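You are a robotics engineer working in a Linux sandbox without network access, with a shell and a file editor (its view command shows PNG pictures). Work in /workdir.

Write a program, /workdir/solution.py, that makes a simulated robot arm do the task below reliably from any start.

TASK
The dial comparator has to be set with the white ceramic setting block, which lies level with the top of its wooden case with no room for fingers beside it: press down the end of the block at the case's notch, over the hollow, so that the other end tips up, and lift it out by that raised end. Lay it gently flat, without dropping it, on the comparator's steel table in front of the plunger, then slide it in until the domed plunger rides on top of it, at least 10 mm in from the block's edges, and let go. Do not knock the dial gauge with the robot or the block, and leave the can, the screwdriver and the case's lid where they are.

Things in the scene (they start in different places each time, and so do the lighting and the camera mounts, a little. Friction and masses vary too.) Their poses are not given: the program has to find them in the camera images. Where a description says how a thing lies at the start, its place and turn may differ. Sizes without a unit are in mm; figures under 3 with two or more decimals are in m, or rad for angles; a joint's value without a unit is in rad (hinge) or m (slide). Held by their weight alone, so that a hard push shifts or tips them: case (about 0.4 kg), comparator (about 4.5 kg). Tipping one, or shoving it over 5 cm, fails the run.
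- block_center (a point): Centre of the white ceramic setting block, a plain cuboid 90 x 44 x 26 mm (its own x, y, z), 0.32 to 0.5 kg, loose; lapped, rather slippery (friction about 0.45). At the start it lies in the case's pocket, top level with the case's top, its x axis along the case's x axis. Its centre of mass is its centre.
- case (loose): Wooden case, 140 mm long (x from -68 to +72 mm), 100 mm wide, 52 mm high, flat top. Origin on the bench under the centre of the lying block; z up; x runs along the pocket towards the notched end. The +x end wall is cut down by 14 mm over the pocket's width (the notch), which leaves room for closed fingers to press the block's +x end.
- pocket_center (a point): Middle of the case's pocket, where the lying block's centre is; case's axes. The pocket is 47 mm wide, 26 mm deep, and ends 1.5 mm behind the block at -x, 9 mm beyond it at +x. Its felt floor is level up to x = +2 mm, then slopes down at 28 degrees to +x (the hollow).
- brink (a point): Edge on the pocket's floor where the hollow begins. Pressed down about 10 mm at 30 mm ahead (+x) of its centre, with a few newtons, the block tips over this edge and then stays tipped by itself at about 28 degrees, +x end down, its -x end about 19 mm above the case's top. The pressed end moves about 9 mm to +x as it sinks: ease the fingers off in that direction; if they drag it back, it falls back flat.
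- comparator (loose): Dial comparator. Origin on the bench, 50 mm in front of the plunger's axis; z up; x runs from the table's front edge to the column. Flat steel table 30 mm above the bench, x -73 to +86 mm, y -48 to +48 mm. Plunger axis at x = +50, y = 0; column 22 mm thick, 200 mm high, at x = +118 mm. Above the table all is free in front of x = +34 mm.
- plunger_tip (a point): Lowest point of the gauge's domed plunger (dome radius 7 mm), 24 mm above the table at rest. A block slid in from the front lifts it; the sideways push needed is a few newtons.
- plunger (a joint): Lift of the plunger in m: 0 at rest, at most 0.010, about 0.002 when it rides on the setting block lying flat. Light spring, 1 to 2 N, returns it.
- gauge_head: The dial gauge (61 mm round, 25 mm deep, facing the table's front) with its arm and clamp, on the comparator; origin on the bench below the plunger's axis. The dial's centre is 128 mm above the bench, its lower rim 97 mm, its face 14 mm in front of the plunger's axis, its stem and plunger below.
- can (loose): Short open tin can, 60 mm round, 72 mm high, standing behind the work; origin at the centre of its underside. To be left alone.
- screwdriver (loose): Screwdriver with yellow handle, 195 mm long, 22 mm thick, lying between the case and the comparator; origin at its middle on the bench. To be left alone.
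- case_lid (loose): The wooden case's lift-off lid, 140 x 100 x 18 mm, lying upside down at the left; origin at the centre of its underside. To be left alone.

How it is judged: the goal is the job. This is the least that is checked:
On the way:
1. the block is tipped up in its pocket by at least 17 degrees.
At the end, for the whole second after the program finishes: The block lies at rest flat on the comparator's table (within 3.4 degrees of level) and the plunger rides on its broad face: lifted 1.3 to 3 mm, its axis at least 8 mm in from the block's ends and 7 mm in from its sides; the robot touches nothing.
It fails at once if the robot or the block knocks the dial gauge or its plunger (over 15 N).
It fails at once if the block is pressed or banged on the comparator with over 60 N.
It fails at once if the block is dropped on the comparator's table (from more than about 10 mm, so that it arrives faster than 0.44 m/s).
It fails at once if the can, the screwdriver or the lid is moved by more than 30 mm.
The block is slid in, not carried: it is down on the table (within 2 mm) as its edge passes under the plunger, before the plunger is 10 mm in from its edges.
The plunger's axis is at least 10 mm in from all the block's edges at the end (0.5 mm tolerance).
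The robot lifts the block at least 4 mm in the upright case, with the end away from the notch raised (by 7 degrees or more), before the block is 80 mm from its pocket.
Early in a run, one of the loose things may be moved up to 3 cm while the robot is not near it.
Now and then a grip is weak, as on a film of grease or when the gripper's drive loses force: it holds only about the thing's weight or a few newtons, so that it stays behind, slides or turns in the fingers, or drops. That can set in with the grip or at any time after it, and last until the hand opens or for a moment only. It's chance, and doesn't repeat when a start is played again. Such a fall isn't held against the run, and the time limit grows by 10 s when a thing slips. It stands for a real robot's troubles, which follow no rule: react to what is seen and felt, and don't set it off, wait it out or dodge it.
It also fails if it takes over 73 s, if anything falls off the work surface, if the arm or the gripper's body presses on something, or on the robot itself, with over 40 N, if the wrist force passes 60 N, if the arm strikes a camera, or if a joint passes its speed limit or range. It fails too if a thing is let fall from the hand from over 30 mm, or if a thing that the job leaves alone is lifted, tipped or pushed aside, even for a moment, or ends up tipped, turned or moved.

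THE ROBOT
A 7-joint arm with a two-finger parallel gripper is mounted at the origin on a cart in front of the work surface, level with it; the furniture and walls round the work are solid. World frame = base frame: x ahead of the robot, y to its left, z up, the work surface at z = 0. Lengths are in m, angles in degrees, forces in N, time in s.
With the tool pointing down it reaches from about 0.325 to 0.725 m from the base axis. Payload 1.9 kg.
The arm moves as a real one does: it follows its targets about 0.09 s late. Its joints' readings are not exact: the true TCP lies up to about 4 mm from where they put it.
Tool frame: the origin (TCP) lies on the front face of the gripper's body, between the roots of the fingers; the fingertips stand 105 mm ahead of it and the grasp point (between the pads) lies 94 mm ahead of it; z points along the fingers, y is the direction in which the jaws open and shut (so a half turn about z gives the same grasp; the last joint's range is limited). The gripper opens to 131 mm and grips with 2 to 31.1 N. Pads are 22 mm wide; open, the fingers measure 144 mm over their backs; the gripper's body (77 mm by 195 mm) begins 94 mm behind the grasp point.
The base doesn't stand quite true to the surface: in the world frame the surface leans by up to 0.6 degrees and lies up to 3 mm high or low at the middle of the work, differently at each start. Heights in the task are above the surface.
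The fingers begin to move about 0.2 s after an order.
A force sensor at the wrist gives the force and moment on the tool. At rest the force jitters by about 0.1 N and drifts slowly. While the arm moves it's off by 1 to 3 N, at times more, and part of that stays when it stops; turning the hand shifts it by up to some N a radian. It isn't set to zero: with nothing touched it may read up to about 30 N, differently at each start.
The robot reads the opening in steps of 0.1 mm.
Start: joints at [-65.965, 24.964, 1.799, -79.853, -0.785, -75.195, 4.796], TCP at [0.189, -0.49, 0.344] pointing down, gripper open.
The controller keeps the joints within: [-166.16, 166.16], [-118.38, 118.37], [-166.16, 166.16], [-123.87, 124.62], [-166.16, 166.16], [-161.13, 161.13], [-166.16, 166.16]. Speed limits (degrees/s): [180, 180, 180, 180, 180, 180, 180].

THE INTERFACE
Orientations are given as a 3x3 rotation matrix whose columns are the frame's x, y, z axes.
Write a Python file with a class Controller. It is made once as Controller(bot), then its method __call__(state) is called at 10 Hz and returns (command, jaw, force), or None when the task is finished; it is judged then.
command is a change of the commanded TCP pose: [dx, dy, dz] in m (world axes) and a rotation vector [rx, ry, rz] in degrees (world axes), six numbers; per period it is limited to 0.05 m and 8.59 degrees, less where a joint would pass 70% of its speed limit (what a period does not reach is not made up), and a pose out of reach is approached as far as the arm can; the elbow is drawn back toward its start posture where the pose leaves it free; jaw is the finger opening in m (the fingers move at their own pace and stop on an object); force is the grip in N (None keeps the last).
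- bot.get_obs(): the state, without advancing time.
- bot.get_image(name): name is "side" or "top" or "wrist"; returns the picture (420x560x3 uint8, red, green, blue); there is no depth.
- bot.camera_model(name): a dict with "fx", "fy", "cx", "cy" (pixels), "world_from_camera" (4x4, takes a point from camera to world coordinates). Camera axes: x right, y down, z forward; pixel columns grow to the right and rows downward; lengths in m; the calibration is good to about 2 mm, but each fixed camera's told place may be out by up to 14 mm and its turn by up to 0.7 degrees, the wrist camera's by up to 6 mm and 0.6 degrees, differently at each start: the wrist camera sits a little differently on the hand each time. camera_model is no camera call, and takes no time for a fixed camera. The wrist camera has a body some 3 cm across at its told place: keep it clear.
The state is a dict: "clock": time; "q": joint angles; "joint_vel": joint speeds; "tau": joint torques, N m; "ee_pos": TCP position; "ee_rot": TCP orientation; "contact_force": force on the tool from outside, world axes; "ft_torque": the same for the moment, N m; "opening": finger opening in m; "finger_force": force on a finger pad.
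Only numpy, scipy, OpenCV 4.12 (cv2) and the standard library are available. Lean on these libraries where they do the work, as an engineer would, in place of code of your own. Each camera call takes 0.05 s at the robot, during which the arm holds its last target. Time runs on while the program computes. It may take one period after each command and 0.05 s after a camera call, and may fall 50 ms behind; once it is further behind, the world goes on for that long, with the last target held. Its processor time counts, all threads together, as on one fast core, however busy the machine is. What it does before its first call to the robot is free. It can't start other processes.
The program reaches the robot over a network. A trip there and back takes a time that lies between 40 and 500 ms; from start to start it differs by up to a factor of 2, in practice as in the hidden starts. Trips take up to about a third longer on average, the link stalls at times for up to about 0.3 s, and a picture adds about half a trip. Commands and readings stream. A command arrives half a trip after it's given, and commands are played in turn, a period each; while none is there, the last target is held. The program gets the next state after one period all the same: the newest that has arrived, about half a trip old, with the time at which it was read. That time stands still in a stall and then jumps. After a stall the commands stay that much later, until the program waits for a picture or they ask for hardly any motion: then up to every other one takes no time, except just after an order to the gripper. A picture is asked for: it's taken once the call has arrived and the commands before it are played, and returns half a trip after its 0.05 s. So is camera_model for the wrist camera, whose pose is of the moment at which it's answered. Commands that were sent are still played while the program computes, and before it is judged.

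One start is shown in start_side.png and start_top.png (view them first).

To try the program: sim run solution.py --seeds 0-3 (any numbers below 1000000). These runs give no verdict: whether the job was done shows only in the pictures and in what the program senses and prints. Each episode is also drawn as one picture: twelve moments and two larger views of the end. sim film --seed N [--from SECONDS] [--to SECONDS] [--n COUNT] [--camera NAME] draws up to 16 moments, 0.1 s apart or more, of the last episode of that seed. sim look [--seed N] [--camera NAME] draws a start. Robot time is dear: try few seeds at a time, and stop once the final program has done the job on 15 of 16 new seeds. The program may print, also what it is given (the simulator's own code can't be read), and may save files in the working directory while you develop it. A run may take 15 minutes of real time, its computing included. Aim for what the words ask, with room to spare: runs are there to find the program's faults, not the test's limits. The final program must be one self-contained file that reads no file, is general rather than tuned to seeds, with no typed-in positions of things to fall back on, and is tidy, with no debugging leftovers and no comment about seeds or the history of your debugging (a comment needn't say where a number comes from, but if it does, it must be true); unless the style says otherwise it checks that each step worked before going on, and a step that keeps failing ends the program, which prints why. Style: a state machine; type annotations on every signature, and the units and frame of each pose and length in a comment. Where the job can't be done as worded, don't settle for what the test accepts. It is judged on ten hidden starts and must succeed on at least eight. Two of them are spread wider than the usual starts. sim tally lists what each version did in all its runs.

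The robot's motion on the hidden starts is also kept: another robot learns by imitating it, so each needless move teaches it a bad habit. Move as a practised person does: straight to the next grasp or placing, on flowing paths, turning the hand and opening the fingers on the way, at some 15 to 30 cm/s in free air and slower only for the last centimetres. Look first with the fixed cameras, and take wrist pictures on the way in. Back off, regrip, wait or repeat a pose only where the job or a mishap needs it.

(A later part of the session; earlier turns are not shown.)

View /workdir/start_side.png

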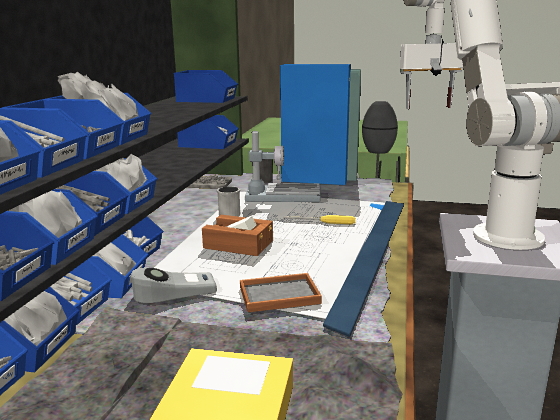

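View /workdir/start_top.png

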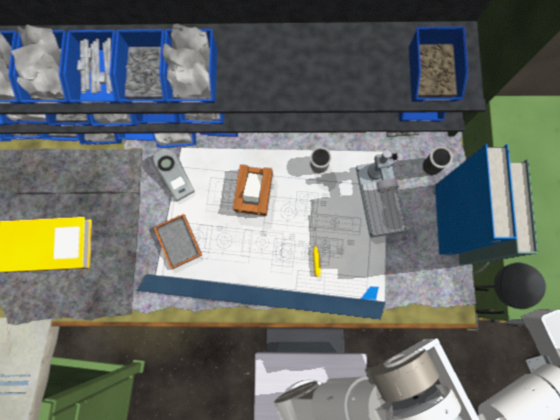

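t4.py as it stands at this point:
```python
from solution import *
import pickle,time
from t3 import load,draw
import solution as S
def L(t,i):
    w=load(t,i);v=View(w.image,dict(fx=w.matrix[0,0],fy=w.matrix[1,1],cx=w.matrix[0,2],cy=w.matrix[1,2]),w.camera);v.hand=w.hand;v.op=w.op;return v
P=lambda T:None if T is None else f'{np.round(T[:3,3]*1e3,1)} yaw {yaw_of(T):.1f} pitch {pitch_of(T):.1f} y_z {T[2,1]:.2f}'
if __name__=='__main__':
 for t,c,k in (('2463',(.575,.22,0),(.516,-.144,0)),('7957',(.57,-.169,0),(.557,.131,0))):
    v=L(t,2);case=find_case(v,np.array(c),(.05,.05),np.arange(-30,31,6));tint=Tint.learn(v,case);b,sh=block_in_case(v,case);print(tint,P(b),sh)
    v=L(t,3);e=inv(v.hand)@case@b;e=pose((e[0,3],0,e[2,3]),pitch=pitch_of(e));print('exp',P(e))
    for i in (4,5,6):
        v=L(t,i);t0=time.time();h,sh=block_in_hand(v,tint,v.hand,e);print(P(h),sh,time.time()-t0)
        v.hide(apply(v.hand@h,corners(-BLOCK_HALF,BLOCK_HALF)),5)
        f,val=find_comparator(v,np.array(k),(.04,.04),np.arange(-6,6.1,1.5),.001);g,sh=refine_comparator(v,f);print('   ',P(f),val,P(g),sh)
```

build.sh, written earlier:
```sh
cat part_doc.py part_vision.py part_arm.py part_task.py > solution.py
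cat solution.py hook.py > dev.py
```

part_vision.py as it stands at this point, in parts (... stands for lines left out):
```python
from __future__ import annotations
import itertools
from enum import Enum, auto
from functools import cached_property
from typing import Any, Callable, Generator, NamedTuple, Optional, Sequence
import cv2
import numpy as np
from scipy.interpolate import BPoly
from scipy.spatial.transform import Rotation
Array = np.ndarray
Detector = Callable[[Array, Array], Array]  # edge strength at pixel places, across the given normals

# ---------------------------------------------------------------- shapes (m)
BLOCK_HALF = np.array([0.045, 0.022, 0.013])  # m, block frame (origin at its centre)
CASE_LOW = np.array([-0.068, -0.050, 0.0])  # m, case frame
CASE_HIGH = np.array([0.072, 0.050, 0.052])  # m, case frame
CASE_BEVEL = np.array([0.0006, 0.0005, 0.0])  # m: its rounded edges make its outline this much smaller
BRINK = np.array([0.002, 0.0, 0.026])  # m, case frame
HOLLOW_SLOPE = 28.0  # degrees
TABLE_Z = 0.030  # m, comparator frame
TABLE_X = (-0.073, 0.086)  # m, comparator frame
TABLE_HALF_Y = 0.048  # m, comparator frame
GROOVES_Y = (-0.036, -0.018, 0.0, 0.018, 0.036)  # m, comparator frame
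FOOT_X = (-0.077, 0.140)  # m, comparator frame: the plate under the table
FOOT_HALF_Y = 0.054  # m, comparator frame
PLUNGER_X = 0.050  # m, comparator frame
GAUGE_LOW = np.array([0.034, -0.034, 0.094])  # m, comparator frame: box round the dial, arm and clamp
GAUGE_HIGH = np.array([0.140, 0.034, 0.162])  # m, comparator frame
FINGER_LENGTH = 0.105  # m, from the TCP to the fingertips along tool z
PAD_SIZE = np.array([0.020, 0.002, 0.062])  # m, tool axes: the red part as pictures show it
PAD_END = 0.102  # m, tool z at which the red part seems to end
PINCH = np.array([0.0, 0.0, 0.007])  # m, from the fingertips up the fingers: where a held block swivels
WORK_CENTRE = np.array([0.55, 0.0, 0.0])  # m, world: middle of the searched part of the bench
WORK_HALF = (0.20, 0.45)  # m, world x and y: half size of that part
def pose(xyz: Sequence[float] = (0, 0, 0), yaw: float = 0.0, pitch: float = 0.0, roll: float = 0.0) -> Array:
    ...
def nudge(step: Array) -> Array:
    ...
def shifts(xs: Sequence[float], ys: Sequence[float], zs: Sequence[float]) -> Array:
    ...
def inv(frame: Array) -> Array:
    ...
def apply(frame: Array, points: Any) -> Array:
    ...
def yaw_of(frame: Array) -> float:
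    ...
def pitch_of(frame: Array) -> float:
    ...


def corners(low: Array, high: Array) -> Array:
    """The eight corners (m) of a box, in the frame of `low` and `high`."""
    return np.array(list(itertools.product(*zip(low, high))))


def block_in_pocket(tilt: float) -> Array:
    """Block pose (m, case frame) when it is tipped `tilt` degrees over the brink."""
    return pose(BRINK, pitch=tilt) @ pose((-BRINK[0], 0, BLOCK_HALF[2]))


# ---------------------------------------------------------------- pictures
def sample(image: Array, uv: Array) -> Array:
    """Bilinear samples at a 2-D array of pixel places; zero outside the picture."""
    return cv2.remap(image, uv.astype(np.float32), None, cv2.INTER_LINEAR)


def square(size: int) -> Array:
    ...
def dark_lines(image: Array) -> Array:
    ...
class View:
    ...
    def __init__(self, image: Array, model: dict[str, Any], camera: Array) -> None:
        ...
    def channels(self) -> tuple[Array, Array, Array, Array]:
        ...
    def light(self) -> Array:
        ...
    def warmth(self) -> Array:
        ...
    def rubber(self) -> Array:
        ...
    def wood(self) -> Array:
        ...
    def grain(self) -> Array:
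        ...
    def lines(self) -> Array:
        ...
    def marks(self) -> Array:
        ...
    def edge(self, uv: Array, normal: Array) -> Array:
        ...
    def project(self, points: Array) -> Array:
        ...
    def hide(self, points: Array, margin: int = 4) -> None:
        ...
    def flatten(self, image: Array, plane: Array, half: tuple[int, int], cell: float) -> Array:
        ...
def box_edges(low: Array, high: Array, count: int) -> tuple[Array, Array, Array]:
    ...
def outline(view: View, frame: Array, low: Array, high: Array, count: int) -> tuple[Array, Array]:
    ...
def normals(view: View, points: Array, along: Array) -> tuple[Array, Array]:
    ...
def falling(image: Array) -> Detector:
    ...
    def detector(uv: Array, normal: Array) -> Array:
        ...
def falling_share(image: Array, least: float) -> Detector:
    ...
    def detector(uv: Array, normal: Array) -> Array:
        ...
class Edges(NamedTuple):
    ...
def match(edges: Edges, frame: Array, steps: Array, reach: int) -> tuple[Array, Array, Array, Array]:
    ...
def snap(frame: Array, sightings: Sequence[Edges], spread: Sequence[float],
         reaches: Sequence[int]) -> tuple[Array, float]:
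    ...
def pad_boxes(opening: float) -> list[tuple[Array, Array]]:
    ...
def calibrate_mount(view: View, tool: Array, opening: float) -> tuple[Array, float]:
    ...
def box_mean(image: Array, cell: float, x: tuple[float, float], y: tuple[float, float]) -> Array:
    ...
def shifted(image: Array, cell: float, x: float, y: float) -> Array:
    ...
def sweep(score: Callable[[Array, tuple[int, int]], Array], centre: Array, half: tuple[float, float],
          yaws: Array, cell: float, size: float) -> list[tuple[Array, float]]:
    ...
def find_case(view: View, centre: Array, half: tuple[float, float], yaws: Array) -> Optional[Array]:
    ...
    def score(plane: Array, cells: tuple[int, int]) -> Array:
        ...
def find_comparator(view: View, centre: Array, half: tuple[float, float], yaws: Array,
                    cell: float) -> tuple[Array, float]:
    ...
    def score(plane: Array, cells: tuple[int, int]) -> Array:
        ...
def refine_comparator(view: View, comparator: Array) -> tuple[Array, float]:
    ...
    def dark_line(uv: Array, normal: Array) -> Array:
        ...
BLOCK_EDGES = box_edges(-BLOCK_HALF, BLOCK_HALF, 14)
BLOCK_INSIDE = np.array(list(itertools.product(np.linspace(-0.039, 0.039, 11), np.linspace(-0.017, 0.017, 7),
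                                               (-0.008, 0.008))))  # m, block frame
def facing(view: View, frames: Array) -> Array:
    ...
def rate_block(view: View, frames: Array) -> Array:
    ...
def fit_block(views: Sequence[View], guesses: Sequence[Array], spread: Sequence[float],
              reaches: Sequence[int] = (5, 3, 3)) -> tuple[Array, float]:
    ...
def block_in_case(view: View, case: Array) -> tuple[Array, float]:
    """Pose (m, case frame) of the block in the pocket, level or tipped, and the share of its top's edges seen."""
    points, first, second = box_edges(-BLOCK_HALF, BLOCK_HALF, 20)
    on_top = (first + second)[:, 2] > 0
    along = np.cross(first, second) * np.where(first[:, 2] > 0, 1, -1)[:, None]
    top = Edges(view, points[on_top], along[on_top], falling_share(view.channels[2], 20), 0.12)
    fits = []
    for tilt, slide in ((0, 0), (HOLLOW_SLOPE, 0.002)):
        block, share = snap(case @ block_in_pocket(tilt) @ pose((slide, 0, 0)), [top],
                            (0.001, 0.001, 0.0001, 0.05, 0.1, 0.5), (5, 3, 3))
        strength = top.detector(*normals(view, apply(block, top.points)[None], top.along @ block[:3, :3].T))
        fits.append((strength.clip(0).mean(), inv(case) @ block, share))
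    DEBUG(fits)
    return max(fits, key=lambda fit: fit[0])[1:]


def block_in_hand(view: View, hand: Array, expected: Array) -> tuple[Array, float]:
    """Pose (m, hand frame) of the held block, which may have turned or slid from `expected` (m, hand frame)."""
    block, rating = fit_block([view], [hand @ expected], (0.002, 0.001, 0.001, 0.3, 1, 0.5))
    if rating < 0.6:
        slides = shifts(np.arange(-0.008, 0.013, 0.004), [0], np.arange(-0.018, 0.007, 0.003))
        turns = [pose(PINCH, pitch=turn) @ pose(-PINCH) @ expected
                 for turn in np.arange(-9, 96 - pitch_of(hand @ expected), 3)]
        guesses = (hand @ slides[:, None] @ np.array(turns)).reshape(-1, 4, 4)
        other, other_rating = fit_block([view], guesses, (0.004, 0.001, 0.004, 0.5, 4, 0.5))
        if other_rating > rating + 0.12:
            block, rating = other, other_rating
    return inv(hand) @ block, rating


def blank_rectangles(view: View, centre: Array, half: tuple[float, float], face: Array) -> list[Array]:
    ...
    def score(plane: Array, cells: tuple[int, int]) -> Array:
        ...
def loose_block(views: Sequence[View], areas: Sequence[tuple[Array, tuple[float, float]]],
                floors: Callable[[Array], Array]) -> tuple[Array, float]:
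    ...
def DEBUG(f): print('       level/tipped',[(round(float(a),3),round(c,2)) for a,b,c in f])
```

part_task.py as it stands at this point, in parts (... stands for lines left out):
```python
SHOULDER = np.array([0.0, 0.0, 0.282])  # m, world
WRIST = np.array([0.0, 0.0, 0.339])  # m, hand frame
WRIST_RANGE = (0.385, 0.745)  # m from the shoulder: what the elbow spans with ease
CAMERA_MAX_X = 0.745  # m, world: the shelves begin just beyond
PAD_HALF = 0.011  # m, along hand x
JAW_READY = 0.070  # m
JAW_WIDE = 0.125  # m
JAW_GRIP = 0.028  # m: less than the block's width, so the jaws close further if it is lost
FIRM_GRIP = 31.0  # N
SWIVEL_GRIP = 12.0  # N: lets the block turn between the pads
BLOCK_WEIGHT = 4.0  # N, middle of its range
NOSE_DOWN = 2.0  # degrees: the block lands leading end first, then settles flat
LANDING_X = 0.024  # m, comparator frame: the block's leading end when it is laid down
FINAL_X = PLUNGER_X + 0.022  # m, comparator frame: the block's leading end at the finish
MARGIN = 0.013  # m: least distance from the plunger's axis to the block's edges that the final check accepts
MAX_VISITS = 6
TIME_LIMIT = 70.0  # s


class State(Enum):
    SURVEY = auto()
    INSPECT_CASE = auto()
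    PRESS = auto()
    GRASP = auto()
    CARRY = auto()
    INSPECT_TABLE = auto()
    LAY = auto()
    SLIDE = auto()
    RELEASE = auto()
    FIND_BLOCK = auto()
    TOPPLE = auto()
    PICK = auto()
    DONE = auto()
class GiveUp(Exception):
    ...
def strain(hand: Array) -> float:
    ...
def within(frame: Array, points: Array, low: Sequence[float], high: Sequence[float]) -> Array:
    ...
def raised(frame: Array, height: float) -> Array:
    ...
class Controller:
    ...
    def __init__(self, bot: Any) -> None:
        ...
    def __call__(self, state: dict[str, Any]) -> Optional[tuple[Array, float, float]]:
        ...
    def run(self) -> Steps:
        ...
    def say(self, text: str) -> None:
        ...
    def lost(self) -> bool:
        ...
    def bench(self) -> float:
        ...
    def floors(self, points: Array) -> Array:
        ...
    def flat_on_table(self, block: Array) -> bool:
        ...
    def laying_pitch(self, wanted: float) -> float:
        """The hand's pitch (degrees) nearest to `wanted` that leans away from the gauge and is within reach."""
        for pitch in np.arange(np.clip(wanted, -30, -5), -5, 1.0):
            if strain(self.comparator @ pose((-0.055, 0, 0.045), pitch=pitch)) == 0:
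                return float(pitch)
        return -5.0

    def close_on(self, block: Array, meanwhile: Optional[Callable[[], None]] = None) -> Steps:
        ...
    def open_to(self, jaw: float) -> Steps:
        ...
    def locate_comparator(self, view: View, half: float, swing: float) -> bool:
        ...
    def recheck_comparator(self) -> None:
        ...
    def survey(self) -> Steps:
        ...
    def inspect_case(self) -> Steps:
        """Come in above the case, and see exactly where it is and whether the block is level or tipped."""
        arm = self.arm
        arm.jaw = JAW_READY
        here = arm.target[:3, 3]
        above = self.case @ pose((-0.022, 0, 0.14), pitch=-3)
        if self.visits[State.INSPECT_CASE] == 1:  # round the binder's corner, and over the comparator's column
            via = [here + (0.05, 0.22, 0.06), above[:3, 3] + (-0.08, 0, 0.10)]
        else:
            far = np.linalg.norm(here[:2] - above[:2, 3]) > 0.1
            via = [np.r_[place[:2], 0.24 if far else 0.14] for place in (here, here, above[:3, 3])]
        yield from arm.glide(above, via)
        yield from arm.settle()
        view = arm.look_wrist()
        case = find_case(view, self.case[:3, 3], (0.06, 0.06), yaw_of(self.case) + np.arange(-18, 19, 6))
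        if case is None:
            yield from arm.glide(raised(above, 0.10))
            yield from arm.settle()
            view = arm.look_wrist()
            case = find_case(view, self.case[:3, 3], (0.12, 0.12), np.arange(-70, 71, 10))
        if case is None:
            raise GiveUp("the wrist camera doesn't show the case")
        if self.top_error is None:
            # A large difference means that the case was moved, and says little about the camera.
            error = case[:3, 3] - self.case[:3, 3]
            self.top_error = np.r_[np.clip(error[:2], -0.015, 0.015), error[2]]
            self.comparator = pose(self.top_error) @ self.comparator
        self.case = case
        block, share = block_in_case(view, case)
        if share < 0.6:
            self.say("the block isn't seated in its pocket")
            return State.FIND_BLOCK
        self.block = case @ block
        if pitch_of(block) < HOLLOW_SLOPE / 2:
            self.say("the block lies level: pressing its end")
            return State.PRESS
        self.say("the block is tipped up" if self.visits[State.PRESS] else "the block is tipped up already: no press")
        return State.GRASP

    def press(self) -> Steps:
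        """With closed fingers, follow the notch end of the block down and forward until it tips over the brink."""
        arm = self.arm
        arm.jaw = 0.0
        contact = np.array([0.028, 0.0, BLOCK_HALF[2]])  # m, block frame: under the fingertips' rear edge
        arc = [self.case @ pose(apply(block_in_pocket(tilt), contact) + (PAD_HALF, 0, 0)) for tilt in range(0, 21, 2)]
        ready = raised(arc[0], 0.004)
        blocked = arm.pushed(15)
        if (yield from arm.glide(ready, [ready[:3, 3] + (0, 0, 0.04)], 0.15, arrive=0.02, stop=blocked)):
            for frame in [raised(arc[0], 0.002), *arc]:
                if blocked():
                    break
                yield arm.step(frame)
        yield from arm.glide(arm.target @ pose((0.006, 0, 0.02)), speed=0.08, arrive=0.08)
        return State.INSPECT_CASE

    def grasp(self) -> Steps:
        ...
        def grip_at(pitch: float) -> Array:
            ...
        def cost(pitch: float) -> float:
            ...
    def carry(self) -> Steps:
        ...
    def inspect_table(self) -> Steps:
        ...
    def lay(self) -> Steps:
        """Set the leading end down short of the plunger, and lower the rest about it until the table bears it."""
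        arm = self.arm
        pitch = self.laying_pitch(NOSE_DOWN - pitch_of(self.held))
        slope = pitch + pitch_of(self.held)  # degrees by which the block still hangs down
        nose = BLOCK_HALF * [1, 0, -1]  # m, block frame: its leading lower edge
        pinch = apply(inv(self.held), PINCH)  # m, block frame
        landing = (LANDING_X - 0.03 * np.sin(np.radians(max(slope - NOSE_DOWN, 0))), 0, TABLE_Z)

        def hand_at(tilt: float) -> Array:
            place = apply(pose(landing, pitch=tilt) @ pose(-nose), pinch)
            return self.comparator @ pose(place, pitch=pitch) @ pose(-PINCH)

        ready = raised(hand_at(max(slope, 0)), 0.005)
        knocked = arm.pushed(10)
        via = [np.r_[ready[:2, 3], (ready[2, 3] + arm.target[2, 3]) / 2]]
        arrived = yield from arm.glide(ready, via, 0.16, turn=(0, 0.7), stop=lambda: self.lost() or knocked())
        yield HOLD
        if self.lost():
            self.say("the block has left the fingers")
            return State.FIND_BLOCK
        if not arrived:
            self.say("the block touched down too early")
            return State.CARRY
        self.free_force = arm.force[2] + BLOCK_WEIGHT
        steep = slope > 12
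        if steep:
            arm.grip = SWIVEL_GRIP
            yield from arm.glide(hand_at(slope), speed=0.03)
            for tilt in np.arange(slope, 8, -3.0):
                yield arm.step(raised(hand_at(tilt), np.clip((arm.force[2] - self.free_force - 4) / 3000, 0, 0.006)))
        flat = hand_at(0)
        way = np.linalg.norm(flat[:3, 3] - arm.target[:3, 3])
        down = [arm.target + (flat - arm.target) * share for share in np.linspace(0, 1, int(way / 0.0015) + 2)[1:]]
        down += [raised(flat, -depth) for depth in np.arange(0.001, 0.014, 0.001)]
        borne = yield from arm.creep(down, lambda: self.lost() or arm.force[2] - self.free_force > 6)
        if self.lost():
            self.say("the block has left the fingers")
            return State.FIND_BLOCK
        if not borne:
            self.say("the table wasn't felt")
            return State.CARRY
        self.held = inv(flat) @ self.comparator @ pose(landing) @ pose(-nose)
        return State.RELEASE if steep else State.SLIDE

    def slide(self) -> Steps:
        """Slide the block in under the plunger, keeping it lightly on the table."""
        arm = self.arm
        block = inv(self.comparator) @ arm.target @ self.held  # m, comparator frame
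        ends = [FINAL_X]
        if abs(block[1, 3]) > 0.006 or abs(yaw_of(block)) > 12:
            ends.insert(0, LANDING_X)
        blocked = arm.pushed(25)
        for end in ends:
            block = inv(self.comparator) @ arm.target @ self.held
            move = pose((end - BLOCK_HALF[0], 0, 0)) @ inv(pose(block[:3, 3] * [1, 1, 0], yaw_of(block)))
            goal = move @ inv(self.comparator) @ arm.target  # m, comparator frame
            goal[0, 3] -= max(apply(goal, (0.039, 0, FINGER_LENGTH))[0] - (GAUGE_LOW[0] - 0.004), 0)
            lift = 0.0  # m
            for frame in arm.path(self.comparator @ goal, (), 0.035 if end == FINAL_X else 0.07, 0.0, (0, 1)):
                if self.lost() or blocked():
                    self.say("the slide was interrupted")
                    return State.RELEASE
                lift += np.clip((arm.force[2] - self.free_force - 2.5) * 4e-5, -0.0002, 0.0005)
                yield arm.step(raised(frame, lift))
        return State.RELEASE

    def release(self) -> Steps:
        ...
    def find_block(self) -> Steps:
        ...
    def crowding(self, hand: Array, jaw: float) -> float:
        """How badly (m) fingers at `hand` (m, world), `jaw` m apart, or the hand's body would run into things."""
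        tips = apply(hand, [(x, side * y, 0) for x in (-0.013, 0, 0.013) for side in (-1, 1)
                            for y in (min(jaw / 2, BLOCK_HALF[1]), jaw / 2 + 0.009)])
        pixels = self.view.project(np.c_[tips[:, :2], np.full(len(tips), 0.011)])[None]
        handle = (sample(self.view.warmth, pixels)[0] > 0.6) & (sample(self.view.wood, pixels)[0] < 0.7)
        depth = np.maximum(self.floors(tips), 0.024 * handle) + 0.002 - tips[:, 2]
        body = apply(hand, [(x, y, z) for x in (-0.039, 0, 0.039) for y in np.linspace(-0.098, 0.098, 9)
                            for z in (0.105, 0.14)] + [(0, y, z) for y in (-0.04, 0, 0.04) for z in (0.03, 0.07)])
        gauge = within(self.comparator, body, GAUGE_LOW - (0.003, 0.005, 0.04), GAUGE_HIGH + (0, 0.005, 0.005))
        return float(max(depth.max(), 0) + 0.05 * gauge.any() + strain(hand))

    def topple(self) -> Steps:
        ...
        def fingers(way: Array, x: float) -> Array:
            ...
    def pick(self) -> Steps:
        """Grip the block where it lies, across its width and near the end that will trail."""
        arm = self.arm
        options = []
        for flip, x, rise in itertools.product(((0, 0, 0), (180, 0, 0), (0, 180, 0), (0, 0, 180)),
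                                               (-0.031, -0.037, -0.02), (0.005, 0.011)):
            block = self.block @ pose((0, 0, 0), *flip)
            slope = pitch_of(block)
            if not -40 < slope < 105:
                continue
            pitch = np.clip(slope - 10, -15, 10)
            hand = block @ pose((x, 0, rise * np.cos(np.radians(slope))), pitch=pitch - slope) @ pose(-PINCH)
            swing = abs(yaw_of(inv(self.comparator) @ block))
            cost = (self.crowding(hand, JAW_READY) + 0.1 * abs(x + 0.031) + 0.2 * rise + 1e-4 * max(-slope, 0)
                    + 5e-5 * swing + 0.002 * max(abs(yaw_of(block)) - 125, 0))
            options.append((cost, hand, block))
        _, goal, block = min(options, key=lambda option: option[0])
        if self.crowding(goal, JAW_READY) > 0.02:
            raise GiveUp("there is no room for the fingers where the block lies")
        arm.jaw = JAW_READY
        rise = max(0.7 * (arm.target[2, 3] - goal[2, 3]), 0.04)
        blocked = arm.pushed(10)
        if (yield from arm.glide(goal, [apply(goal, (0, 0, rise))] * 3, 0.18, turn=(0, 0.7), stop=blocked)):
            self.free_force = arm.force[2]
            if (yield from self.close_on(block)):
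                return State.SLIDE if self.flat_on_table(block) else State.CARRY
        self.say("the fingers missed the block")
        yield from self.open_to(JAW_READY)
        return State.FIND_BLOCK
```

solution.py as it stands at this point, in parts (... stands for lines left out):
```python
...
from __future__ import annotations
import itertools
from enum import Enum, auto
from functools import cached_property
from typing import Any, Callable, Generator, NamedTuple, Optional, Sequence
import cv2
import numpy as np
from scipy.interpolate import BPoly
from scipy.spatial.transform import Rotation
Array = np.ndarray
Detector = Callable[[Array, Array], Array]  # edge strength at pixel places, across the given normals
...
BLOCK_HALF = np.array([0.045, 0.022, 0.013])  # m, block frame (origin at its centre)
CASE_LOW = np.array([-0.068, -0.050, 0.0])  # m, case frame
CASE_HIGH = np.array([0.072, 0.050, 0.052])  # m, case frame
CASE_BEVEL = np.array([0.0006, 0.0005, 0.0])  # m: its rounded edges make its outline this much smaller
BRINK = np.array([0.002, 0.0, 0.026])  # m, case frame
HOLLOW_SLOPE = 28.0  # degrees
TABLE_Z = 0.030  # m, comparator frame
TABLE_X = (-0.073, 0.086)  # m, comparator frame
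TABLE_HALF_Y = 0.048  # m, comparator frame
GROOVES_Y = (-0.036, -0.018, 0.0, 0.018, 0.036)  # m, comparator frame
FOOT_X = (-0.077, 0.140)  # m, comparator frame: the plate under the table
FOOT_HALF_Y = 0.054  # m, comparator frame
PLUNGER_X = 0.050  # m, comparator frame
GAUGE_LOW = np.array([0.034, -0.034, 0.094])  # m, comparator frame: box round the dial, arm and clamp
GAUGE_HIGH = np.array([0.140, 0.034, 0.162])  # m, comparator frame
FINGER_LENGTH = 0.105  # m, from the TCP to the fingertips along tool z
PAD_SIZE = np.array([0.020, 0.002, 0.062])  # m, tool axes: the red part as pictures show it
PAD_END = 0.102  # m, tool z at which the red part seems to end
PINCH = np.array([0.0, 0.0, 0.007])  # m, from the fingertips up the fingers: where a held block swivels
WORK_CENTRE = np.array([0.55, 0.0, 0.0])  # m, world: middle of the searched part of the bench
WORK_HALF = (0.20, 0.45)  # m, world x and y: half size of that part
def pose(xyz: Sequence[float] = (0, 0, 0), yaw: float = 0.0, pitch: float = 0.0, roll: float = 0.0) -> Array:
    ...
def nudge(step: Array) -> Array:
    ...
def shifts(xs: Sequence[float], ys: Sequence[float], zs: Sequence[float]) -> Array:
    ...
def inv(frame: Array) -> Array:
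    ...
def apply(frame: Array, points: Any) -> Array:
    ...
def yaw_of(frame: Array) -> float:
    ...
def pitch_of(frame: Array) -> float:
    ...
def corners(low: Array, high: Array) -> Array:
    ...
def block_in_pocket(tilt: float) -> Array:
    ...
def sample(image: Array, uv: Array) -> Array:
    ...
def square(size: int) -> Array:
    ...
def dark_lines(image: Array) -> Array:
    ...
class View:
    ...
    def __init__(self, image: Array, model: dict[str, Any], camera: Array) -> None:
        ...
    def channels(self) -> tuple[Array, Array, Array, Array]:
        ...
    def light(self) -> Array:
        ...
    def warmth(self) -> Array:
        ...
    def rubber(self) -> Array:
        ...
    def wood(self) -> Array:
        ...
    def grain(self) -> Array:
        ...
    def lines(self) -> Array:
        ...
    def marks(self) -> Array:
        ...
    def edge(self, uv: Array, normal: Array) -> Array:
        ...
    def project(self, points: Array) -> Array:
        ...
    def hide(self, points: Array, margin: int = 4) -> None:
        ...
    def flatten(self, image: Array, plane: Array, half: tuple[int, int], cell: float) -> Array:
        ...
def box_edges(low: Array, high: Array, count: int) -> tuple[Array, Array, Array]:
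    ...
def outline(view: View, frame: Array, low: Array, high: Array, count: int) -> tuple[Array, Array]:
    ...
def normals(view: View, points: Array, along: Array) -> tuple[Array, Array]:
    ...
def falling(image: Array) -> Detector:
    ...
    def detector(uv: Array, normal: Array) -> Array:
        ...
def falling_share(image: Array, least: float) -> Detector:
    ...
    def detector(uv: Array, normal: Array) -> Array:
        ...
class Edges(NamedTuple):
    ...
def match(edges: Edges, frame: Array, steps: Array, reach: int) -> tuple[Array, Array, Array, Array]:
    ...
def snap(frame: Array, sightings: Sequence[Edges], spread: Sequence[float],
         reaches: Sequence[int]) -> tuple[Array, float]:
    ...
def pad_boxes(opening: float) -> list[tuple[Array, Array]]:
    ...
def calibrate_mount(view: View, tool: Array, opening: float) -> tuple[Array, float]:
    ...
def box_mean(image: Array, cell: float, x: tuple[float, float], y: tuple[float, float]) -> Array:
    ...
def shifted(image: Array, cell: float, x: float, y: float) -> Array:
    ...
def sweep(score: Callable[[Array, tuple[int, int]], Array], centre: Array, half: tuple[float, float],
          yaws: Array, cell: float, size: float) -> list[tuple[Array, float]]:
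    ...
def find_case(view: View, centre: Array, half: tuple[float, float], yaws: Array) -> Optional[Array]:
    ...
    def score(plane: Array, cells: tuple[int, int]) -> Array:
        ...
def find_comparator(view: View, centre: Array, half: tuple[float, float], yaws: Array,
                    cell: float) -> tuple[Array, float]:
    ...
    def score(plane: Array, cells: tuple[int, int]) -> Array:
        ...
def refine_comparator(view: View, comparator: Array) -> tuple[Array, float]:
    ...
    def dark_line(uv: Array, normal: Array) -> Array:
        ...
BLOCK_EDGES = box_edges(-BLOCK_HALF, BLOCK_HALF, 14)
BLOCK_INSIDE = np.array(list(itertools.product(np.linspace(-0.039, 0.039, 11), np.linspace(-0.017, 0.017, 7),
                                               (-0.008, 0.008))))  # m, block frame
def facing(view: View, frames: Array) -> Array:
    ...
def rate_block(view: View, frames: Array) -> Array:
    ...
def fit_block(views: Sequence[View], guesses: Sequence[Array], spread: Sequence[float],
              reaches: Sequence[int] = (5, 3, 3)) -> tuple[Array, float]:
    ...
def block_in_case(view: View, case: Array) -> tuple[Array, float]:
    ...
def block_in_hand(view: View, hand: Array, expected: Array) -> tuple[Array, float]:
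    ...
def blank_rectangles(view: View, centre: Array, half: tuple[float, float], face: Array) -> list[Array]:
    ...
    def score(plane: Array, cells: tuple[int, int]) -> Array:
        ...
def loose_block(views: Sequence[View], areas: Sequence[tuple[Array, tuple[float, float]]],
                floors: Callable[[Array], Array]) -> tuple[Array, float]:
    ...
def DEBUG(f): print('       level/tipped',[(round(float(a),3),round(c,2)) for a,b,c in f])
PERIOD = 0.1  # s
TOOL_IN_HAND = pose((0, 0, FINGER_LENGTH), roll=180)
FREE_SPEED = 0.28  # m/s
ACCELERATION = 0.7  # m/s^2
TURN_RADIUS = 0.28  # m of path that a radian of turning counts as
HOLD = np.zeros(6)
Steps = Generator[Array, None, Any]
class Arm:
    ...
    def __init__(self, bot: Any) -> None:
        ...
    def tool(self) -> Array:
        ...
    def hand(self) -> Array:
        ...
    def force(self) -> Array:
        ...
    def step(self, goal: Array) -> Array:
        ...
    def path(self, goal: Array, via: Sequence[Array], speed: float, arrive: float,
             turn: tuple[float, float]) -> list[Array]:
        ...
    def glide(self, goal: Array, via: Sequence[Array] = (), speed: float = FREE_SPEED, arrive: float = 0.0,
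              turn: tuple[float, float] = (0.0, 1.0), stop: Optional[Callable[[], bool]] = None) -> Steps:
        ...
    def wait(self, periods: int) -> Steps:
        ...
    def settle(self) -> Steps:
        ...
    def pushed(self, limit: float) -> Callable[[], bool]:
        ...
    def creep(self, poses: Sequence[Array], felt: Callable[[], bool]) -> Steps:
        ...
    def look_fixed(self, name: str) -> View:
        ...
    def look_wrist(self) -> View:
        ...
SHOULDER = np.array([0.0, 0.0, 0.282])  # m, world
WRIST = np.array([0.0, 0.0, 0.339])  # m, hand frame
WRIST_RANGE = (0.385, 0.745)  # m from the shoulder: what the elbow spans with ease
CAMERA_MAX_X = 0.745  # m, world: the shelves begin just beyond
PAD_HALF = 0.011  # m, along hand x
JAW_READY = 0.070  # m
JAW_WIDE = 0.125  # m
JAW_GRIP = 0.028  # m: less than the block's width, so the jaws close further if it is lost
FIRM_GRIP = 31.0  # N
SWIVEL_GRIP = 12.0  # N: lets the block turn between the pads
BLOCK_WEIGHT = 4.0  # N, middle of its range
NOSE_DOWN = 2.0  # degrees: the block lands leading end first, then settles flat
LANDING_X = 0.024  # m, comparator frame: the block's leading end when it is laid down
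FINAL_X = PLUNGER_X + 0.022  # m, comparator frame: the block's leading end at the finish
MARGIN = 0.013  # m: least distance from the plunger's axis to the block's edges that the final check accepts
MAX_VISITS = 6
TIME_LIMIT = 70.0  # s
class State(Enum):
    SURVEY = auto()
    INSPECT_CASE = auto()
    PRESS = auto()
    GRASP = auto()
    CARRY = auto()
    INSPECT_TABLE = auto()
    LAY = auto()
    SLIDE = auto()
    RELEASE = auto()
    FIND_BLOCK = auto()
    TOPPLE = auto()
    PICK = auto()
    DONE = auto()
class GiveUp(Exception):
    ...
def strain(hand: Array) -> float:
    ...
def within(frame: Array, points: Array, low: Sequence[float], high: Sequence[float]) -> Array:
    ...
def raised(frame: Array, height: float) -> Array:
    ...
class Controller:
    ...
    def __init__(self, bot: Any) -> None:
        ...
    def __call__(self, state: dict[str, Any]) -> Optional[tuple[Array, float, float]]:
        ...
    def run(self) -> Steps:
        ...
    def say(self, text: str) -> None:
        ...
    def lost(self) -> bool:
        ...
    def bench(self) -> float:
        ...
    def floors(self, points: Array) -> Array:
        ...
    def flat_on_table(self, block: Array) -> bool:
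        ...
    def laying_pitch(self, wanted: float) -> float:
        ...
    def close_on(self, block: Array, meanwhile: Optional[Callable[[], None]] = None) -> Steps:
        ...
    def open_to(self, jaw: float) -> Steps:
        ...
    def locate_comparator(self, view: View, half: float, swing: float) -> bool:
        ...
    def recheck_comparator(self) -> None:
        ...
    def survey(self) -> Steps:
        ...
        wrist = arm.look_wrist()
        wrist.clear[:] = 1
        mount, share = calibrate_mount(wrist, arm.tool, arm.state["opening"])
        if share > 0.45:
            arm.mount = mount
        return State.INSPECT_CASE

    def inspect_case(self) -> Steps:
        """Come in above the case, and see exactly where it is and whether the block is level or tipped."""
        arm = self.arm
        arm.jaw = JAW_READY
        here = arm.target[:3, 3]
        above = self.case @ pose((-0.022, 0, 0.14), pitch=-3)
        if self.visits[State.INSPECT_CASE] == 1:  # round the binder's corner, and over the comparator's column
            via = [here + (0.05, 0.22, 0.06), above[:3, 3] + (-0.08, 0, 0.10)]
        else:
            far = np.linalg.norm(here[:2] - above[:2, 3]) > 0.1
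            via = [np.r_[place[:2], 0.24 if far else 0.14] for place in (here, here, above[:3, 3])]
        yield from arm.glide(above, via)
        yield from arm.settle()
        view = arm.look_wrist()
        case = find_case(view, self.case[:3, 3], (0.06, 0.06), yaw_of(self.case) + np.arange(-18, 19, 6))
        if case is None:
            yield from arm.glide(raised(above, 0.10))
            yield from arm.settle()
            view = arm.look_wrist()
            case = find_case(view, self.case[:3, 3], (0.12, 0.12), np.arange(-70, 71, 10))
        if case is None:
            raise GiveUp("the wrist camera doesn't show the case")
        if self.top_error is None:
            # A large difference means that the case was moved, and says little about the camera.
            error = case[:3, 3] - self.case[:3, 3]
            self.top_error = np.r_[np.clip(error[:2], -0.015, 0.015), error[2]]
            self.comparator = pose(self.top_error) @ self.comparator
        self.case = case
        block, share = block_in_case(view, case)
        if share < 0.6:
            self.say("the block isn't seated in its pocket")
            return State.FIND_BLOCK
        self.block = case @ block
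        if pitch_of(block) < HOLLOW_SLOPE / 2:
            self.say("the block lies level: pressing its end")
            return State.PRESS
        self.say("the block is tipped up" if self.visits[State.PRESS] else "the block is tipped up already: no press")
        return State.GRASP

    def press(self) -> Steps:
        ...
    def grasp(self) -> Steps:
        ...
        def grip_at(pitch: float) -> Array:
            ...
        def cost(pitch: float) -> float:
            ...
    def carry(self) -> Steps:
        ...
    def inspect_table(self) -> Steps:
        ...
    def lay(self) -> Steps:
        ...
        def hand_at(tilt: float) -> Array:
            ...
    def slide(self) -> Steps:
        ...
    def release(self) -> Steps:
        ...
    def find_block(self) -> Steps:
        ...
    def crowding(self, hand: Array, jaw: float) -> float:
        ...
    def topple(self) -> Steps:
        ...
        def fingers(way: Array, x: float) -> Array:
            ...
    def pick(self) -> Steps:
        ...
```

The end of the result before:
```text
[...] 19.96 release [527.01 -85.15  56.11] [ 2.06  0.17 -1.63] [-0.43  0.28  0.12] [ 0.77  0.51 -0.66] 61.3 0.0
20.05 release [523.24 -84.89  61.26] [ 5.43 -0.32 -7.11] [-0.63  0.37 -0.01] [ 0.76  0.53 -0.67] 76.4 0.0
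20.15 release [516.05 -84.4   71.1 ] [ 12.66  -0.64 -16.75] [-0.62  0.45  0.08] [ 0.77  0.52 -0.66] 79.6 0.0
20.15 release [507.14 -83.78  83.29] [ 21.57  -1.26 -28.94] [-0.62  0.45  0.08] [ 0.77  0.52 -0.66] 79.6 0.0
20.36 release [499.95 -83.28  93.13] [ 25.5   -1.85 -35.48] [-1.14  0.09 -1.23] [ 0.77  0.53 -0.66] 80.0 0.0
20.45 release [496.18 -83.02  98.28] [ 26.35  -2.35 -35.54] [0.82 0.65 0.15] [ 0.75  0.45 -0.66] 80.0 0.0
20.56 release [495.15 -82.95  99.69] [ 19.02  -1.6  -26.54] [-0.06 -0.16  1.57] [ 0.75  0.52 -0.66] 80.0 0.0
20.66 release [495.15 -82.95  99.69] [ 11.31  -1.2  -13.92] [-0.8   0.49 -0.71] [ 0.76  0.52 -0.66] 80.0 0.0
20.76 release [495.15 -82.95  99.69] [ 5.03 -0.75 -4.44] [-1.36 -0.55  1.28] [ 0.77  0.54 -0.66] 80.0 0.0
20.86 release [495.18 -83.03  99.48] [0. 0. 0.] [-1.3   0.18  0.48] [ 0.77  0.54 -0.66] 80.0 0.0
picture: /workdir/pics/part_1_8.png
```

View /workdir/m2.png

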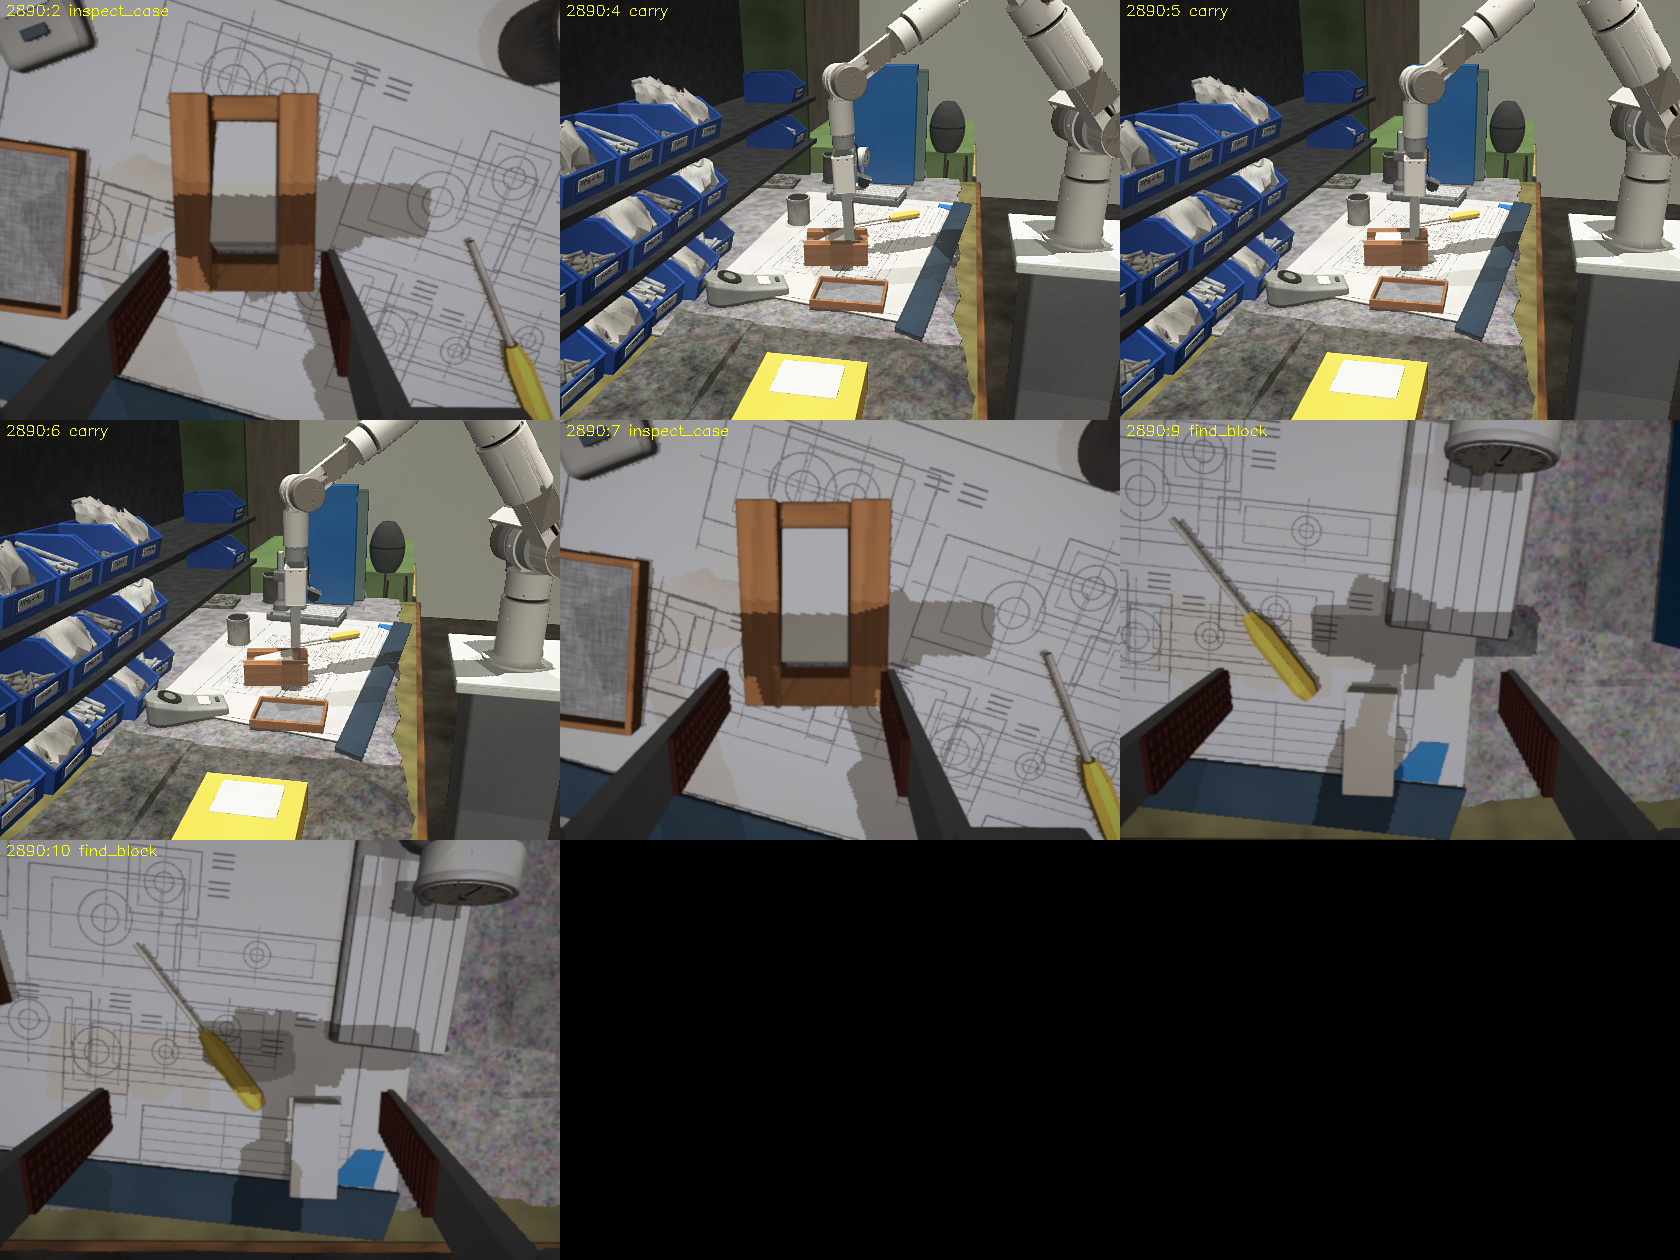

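```bash
cd /workdir; python3 - <<'E'
s=open('part_vision.py').read()
a=s.index("def block_in_pocket");b=s.index("# ---------------------------------------------------------------- pictures")
s=s[:a]+'''def block_in_pocket(tilt: float, slide: float) -> Array:
    """Block pose (m, case frame), tipped `tilt` degrees over the brink and slid up to `slide` m towards the end wall."""
    angle = np.radians(tilt)
    room = (POCKET_END - BRINK[0] - 2 * BLOCK_HALF[2] * np.sin(angle)) / np.cos(angle) - BLOCK_HALF[0] + BRINK[0]
    return pose(BRINK, pitch=tilt) @ pose((min(slide, room) - BRINK[0], 0, BLOCK_HALF[2]))


'''+s[b:]
s=s.replace("HOLLOW_SLOPE =","POCKET_END = 0.054  # m, case frame: the wall at the notch\nHOLLOW_SLOPE =",1)
s=s.replace('''    for tilt, slide in ((0, 0), (HOLLOW_SLOPE, 0.002)):
        block, share = snap(case @ block_in_pocket(tilt) @ pose((slide, 0, 0)), [top],
                            (0.001, 0.001, 0.0001, 0.05, 0.1, 0.5), (5, 3, 3))''','''    for tilt, slide in ((0, 0), (7, 0.01), (14, 0.01), (21, 0.01), (HOLLOW_SLOPE, 0.01)):
        block, share = snap(case @ block_in_pocket(tilt, slide), [top], (0.001, 0.001, 0.0001, 0.05, 0.1, 0.5), (4, 3))''')
s=s.replace("level or tipped, and","level, tipped or wedged part way, and")
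open('part_vision.py','w').write(s)
E
sh build.sh; cat > t7.py <<'E'
from t4 import *
import glob,os
for f in sorted(glob.glob('data/[0-9]*.pkl'),key=os.path.getmtime):
    t=f[5:9];log,pics=pickle.load(open(f,'rb'))
    for i,p in enumerate(pics):
        if p[6]=='inspect_case':
            v=L(t,i);case=find_case(v,np.r_[v.hand[:2,3],0],(.07,.07),np.arange(-30,31,6))
            if case is None: print(t,i,None);continue
            print(t,i,end='');b,sh=block_in_case(v,case);print('             ',round(pitch_of(b)),round(sh,2))
E
python3 t7.py
```

```text
4778 2       level/tipped [(0.135, 0.42), (0.265, 0.72), (0.259, 0.67), (0.295, 0.63), (0.317, 0.65)]
              28 0.65
4778 4       level/tipped [(0.197, 0.47), (0.334, 0.85), (0.337, 0.77), (0.362, 0.83), (0.383, 0.83)]
              28 0.83
9309 2       level/tipped [(0.197, 0.48), (0.311, 0.68), (0.347, 0.8), (0.381, 0.83), (0.419, 0.97)]
              28 0.97
6881 2       level/tipped [(0.23, 0.53), (0.382, 0.93), (0.424, 1.0), (0.448, 1.0), (0.447, 1.0)]
              21 1.0
2931 2       level/tipped [(0.228, 0.48), (0.375, 0.77), (0.383, 0.83), (0.415, 0.83), (0.453, 1.0)]
              28 1.0
0230 2       level/tipped [(0.185, 0.47), (0.344, 0.8), (0.368, 0.8), (0.38, 0.83), (0.417, 0.85)]
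              28 0.85
0230 5       level/tipped [(0.303, 0.63), (0.442, 0.83), (0.481, 1.0), (0.436, 1.0), (0.382, 0.73)]
              14 1.0
6049 2       level/tipped [(0.227, 0.48), (0.377, 0.73), (0.39, 0.77), (0.42, 0.83), (0.461, 1.0)]
              28 1.0
6049 5       level/tipped [(0.294, 0.57), (0.424, 0.83), (0.476, 0.97), (0.423, 1.0), (0.393, 0.82)]
              14 0.97
2890 2       level/tipped [(0.176, 0.43), (0.317, 0.65), (0.355, 0.77), (0.371, 0.83), (0.421, 1.0)]
              28 1.0
2890 7       level/tipped [(0.285, 0.58), (0.44, 0.83), (0.46, 1.0), (0.412, 1.0), (0.378, 0.72)]
              14 1.0
```

```bash
cd /workdir; python3 - <<'E'
s=open('part_vision.py').read()
s=s.replace("fits.append((strength.clip(0).mean(), inv","stable = tilt in (0, HOLLOW_SLOPE)\n        fits.append((strength.clip(0).mean() + 0.02 * stable, inv")
s=s.replace("[hand @ expected], (0.002, 0.001, 0.001, 0.3, 1, 0.5))","[hand @ expected], (0.002, 0.001, 0.001, 0.3, 2.5, 0.5), (6, 4, 3, 3))")
s=s.replace("    if rating < 0.6:\n        slides","    if rating < 0.5:\n        slides")
open('part_vision.py','w').write(s)
s=open('part_task.py').read()
s=s.replace("        if share < 0.6:\n","        if share < 0.5:\n")
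a=s.index("        if pitch_of(block) < HOLLOW_SLOPE / 2");b=s.index("        self.say(\"the block is tipped up\"")
s=s[:a]+'''        tilt = pitch_of(block)
        if tilt < (17 if self.visits[State.PRESS] < 2 else 10):
            self.say(f"the block is tilted {tilt:.0f} degrees: pressing its end")
            return State.PRESS
'''+s[b:]
s=s.replace('''        arc = [self.case @ pose(apply(block_in_pocket(tilt), contact) + (PAD_HALF, 0, 0)) for tilt in range(0, 21, 2)]
''','''        start = pitch_of(inv(self.case) @ self.block)
        slide, end = (0.0, 22) if start < 3 else (0.01, HOLLOW_SLOPE + 4)  # a wedged block has to be pushed all the way
        arc = [self.case @ pose(apply(block_in_pocket(tilt, slide), contact) + (PAD_HALF, 0, 0))
               for tilt in np.arange(start, end, 2.5)]
''')
s=s.replace("arm.target @ pose((0.006, 0, 0.02))","arm.target @ pose((0.005, 0, 0.025))")
s=s.replace("np.clip(wanted, -30, -5), -5, 1.0)","np.clip(wanted, -30, LEAST_LEAN), LEAST_LEAN, 1.0)").replace("        return -5.0\n","        return LEAST_LEAN\n")
s=s.replace("LANDING_X =","LEAST_LEAN = -3.0  # degrees of hand pitch at the table: keeps the gripper's body off the gauge\nLANDING_X =",1)
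s=s.replace('''        if steep:
            arm.grip = SWIVEL_GRIP
''','''        if abs(slope - NOSE_DOWN) > 3:
            arm.grip = SWIVEL_GRIP
        if steep:
''')
s=s.replace('''        ends = [FINAL_X]
''','''        arm.grip = FIRM_GRIP
        ends = [FINAL_X]
''')
s=s.replace('''        for flip, x, rise in itertools.product(((0, 0, 0), (180, 0, 0), (0, 180, 0), (0, 0, 180)),
                                               (-0.031, -0.037, -0.02), (0.005, 0.011)):''','''        for flip, x, rise, lean in itertools.product(((0, 0, 0), (180, 0, 0), (0, 180, 0), (0, 0, 180)),
                                                     (-0.031, -0.037, -0.02), (0.005, 0.011), (10, 3)):''')
s=s.replace("np.clip(slope - 10, -15, 10)","np.clip(slope - lean, -15, 10)")
s=s.replace("cost = (self.crowding(hand, JAW_READY) + 0.1","cost = (self.crowding(hand, JAW_READY) + 0.5 * strain(hand) - 1e-4 * lean + 0.1")
s=s.replace(" + 0.05 * gauge.any() + strain(hand))"," + 0.05 * gauge.any())")
open('part_task.py','w').write(s)
E
cat > flat.py <<'E'

_D=Controller
class Controller(_D):
    flat=False
    def carry(s):
        if s.flat: return (yield from _D.carry(s))
        s.flat=True;a=s.arm
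        yield from a.glide(raised(a.target,.03),speed=.06)
        g=s.case@pose((0.0,0,.039+.022),pitch=2)@inv(s.held)
        yield from a.glide(g,speed=.04)
        g=raised(g,s.case[2,3]+.0565-g[2,3]);yield from a.glide(g,speed=.02)
        yield from a.wait(3);print('f',a.force-s.log[0]['contact_force'],P(inv(s.case)@a.hand@s.held))
        yield from s.open_to(.07)
        yield from a.wait(15);a.look_fixed('side')
        return State.INSPECT_CASE
E
sh build.sh; cat dev.py flat.py > devflat.py; sim run devflat.py --seeds 9-10
```

```text
seed 9: ran (27.62 s, 0.25 s of it while the program computed)
  peaks (forces smoothed over 0.04 s; joint_speed as a share of its limit): {'wrist_N': 12.2, 'joint_speed': 0.36}
  printed:
    tag 4531
      0.0 > survey
           find_case [ 534.6 -125.5  -14.6] yaw 10.7 pitch -0.0 y_z -0.00
           find_comparator [596.4 135.9   0. ] yaw -8.0 pitch -0.0 y_z 0.00 1.63
           calibrate_mount [-0.5 -2.3  1.7] 0.72
      0.4 > inspect_case
           find_case [ 517.7 -125.3   -3.2] yaw 11.4 pitch -0.0 y_z -0.00
           level/tipped [(0.207, 0.47), (0.32, 0.87), (0.339, 0.98), (0.328, 0.83), (0.401, 1.0)]
           block_in_case [ 8.1 -0.  37.5] yaw 0.0 pitch 28.0 y_z 0.00 1.00
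      4.1 s  the block is tipped up already: no press
      4.1 > grasp
           find_comparator [609.5 143.1   0. ] yaw -8.0 pitch -0.0 y_z 0.00 1.66
      5.4 > carry
    f [-0.3394  0.6194 -3.5221] [-0.3  0.1 53.3] yaw 0.0 pitch 2.0 y_z -0.00
     12.1 > inspect_case
           find_case [ 518.2 -125.3   -2.6] yaw 11.4 pitch 0.0 y_z 0.00
           level/tipped [(0.456, 1.0), (0.275, 0.63), (0.247, 0.63), (0.213, 0.5), (0.211, 0.47)]
           block_in_case [-0.7  0.1 39. ] yaw -0.1 pitch 0.0 y_z -0.00 1.00
     13.6 s  the block is tilted 0 degrees: pressing its end
     13.6 > press
     16.1 > inspect_case
           find_case [ 517.2 -125.4   -3.5] yaw 11.4 pitch 0.0 y_z -0.00
           level/tipped [(0.215, 0.48), (0.293, 0.68), (0.307, 0.82), (0.338, 0.83), (0.407, 1.0)]
           block_in_case [ 7.8  0.1 37.6] yaw -0.0 pitch 28.0 y_z -0.00 1.00
     17.4 s  the block is tipped up
     17.4 > grasp
           find_comparator [609.5 143.1   0. ] yaw -8.0 pitch -0.0 y_z 0.00 1.66
     18.7 > carry
     20.6 > inspect_table
           block_in_hand [ 32.    0.  -12.5] yaw 0.2 pitch 15.3 y_z 0.00 0.56 exp [ 32.4   0.  -11.6] yaw -0.0 pitch 16.0 y_z 0.00
           find_comparator [601.1 139.6  -3.2] yaw -6.5 pitch -0.0 y_z 0.00 1.74
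           refine_comparator [596.8 140.4  -3.4] yaw -6.0 pitch 0.0 y_z -0.00 0.96
     20.7 > lay
     23.2 > slide
     24.8 > release
           on table [624.5 138.7  39.2] yaw -5.6 pitch -0.0 y_z -0.00 0.61
     26.3 s  done: the plunger is 23 mm in from the block's end and 21 mm from its side
seed 10: ran (28.56 s, 0.19 s of it while the program computed)
  peaks (forces smoothed over 0.04 s; joint_speed as a share of its limit): {'wrist_N': 14.99, 'joint_speed': 0.41}
  printed:
    tag 9177
      0.0 > survey
           find_case [586.6  83.7  -8.8] yaw -13.8 pitch -0.0 y_z 0.00
           find_comparator [ 488.1 -197.2    0. ] yaw -4.0 pitch -0.0 y_z 0.00 1.77
           calibrate_mount [ 3.1  3.7 -2.8] 0.90
      0.4 > inspect_case
           find_case [582.1  81.7  -2. ] yaw -13.8 pitch -0.0 y_z 0.00
           level/tipped [(0.231, 0.48), (0.353, 0.8), (0.358, 0.8), (0.385, 0.83), (0.442, 1.0)]
           block_in_case [ 8.3 -0.  37.4] yaw 0.2 pitch 28.0 y_z 0.00 1.00
      5.1 s  the block is tipped up already: no press
      5.1 > grasp
           find_comparator [ 492.6 -218.5    0. ] yaw -4.0 pitch -0.0 y_z 0.00 1.67
      6.5 > carry
    f [ 0.1999 -0.3454 -3.5159] [-0.1 -0.2 53. ] yaw -0.0 pitch 2.0 y_z -0.00
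     13.4 > inspect_case
           find_case [582.4  82.   -1.5] yaw -13.8 pitch 0.0 y_z 0.00
           level/tipped [(0.49, 1.0), (0.346, 0.8), (0.322, 0.78), (0.283, 0.67), (0.281, 0.6)]
           block_in_case [-1.3 -0.1 39. ] yaw 0.1 pitch 0.0 y_z 0.00 1.00
     14.7 s  the block is tilted 0 degrees: pressing its end
     14.7 > press
     17.2 > inspect_case
           find_case [581.8  81.3  -2.7] yaw -13.9 pitch 0.0 y_z 0.00
           level/tipped [(0.226, 0.47), (0.345, 0.72), (0.362, 0.77), (0.383, 0.83), (0.431, 1.0)]
           block_in_case [ 8.1 -0.  37.4] yaw 0.2 pitch 28.0 y_z 0.00 1.00
     18.5 s  the block is tipped up
     18.5 > grasp
           find_comparator [ 492.6 -218.5    0. ] yaw -4.0 pitch -0.0 y_z 0.00 1.68
     19.9 > carry
     22.0 > inspect_table
           block_in_hand [ 31.6  -0.1 -13.1] yaw -0.0 pitch 18.0 y_z -0.00 0.67 exp [ 32.1   0.  -12.2] yaw -0.0 pitch 16.1 y_z 0.00
           find_comparator [ 497.  -222.2   -2. ] yaw -4.0 pitch -0.0 y_z 0.00 2.39
           refine_comparator [ 493.3 -222.7   -2.1] yaw -4.0 pitch 0.0 y_z 0.00 1.00
     22.1 > lay
     24.2 > slide
     25.8 > release
           on table [ 520.4 -224.9   40.1] yaw -4.0 pitch -0.0 y_z -0.00 0.67
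     27.2 s  done: the plunger is 22 mm in from the block's end and 22 mm from its side
seed 9 drawn, picture: /workdir/pics/film_13_9.png
seed 10 drawn, picture: /workdir/pics/film_13_10.png
2 run
```

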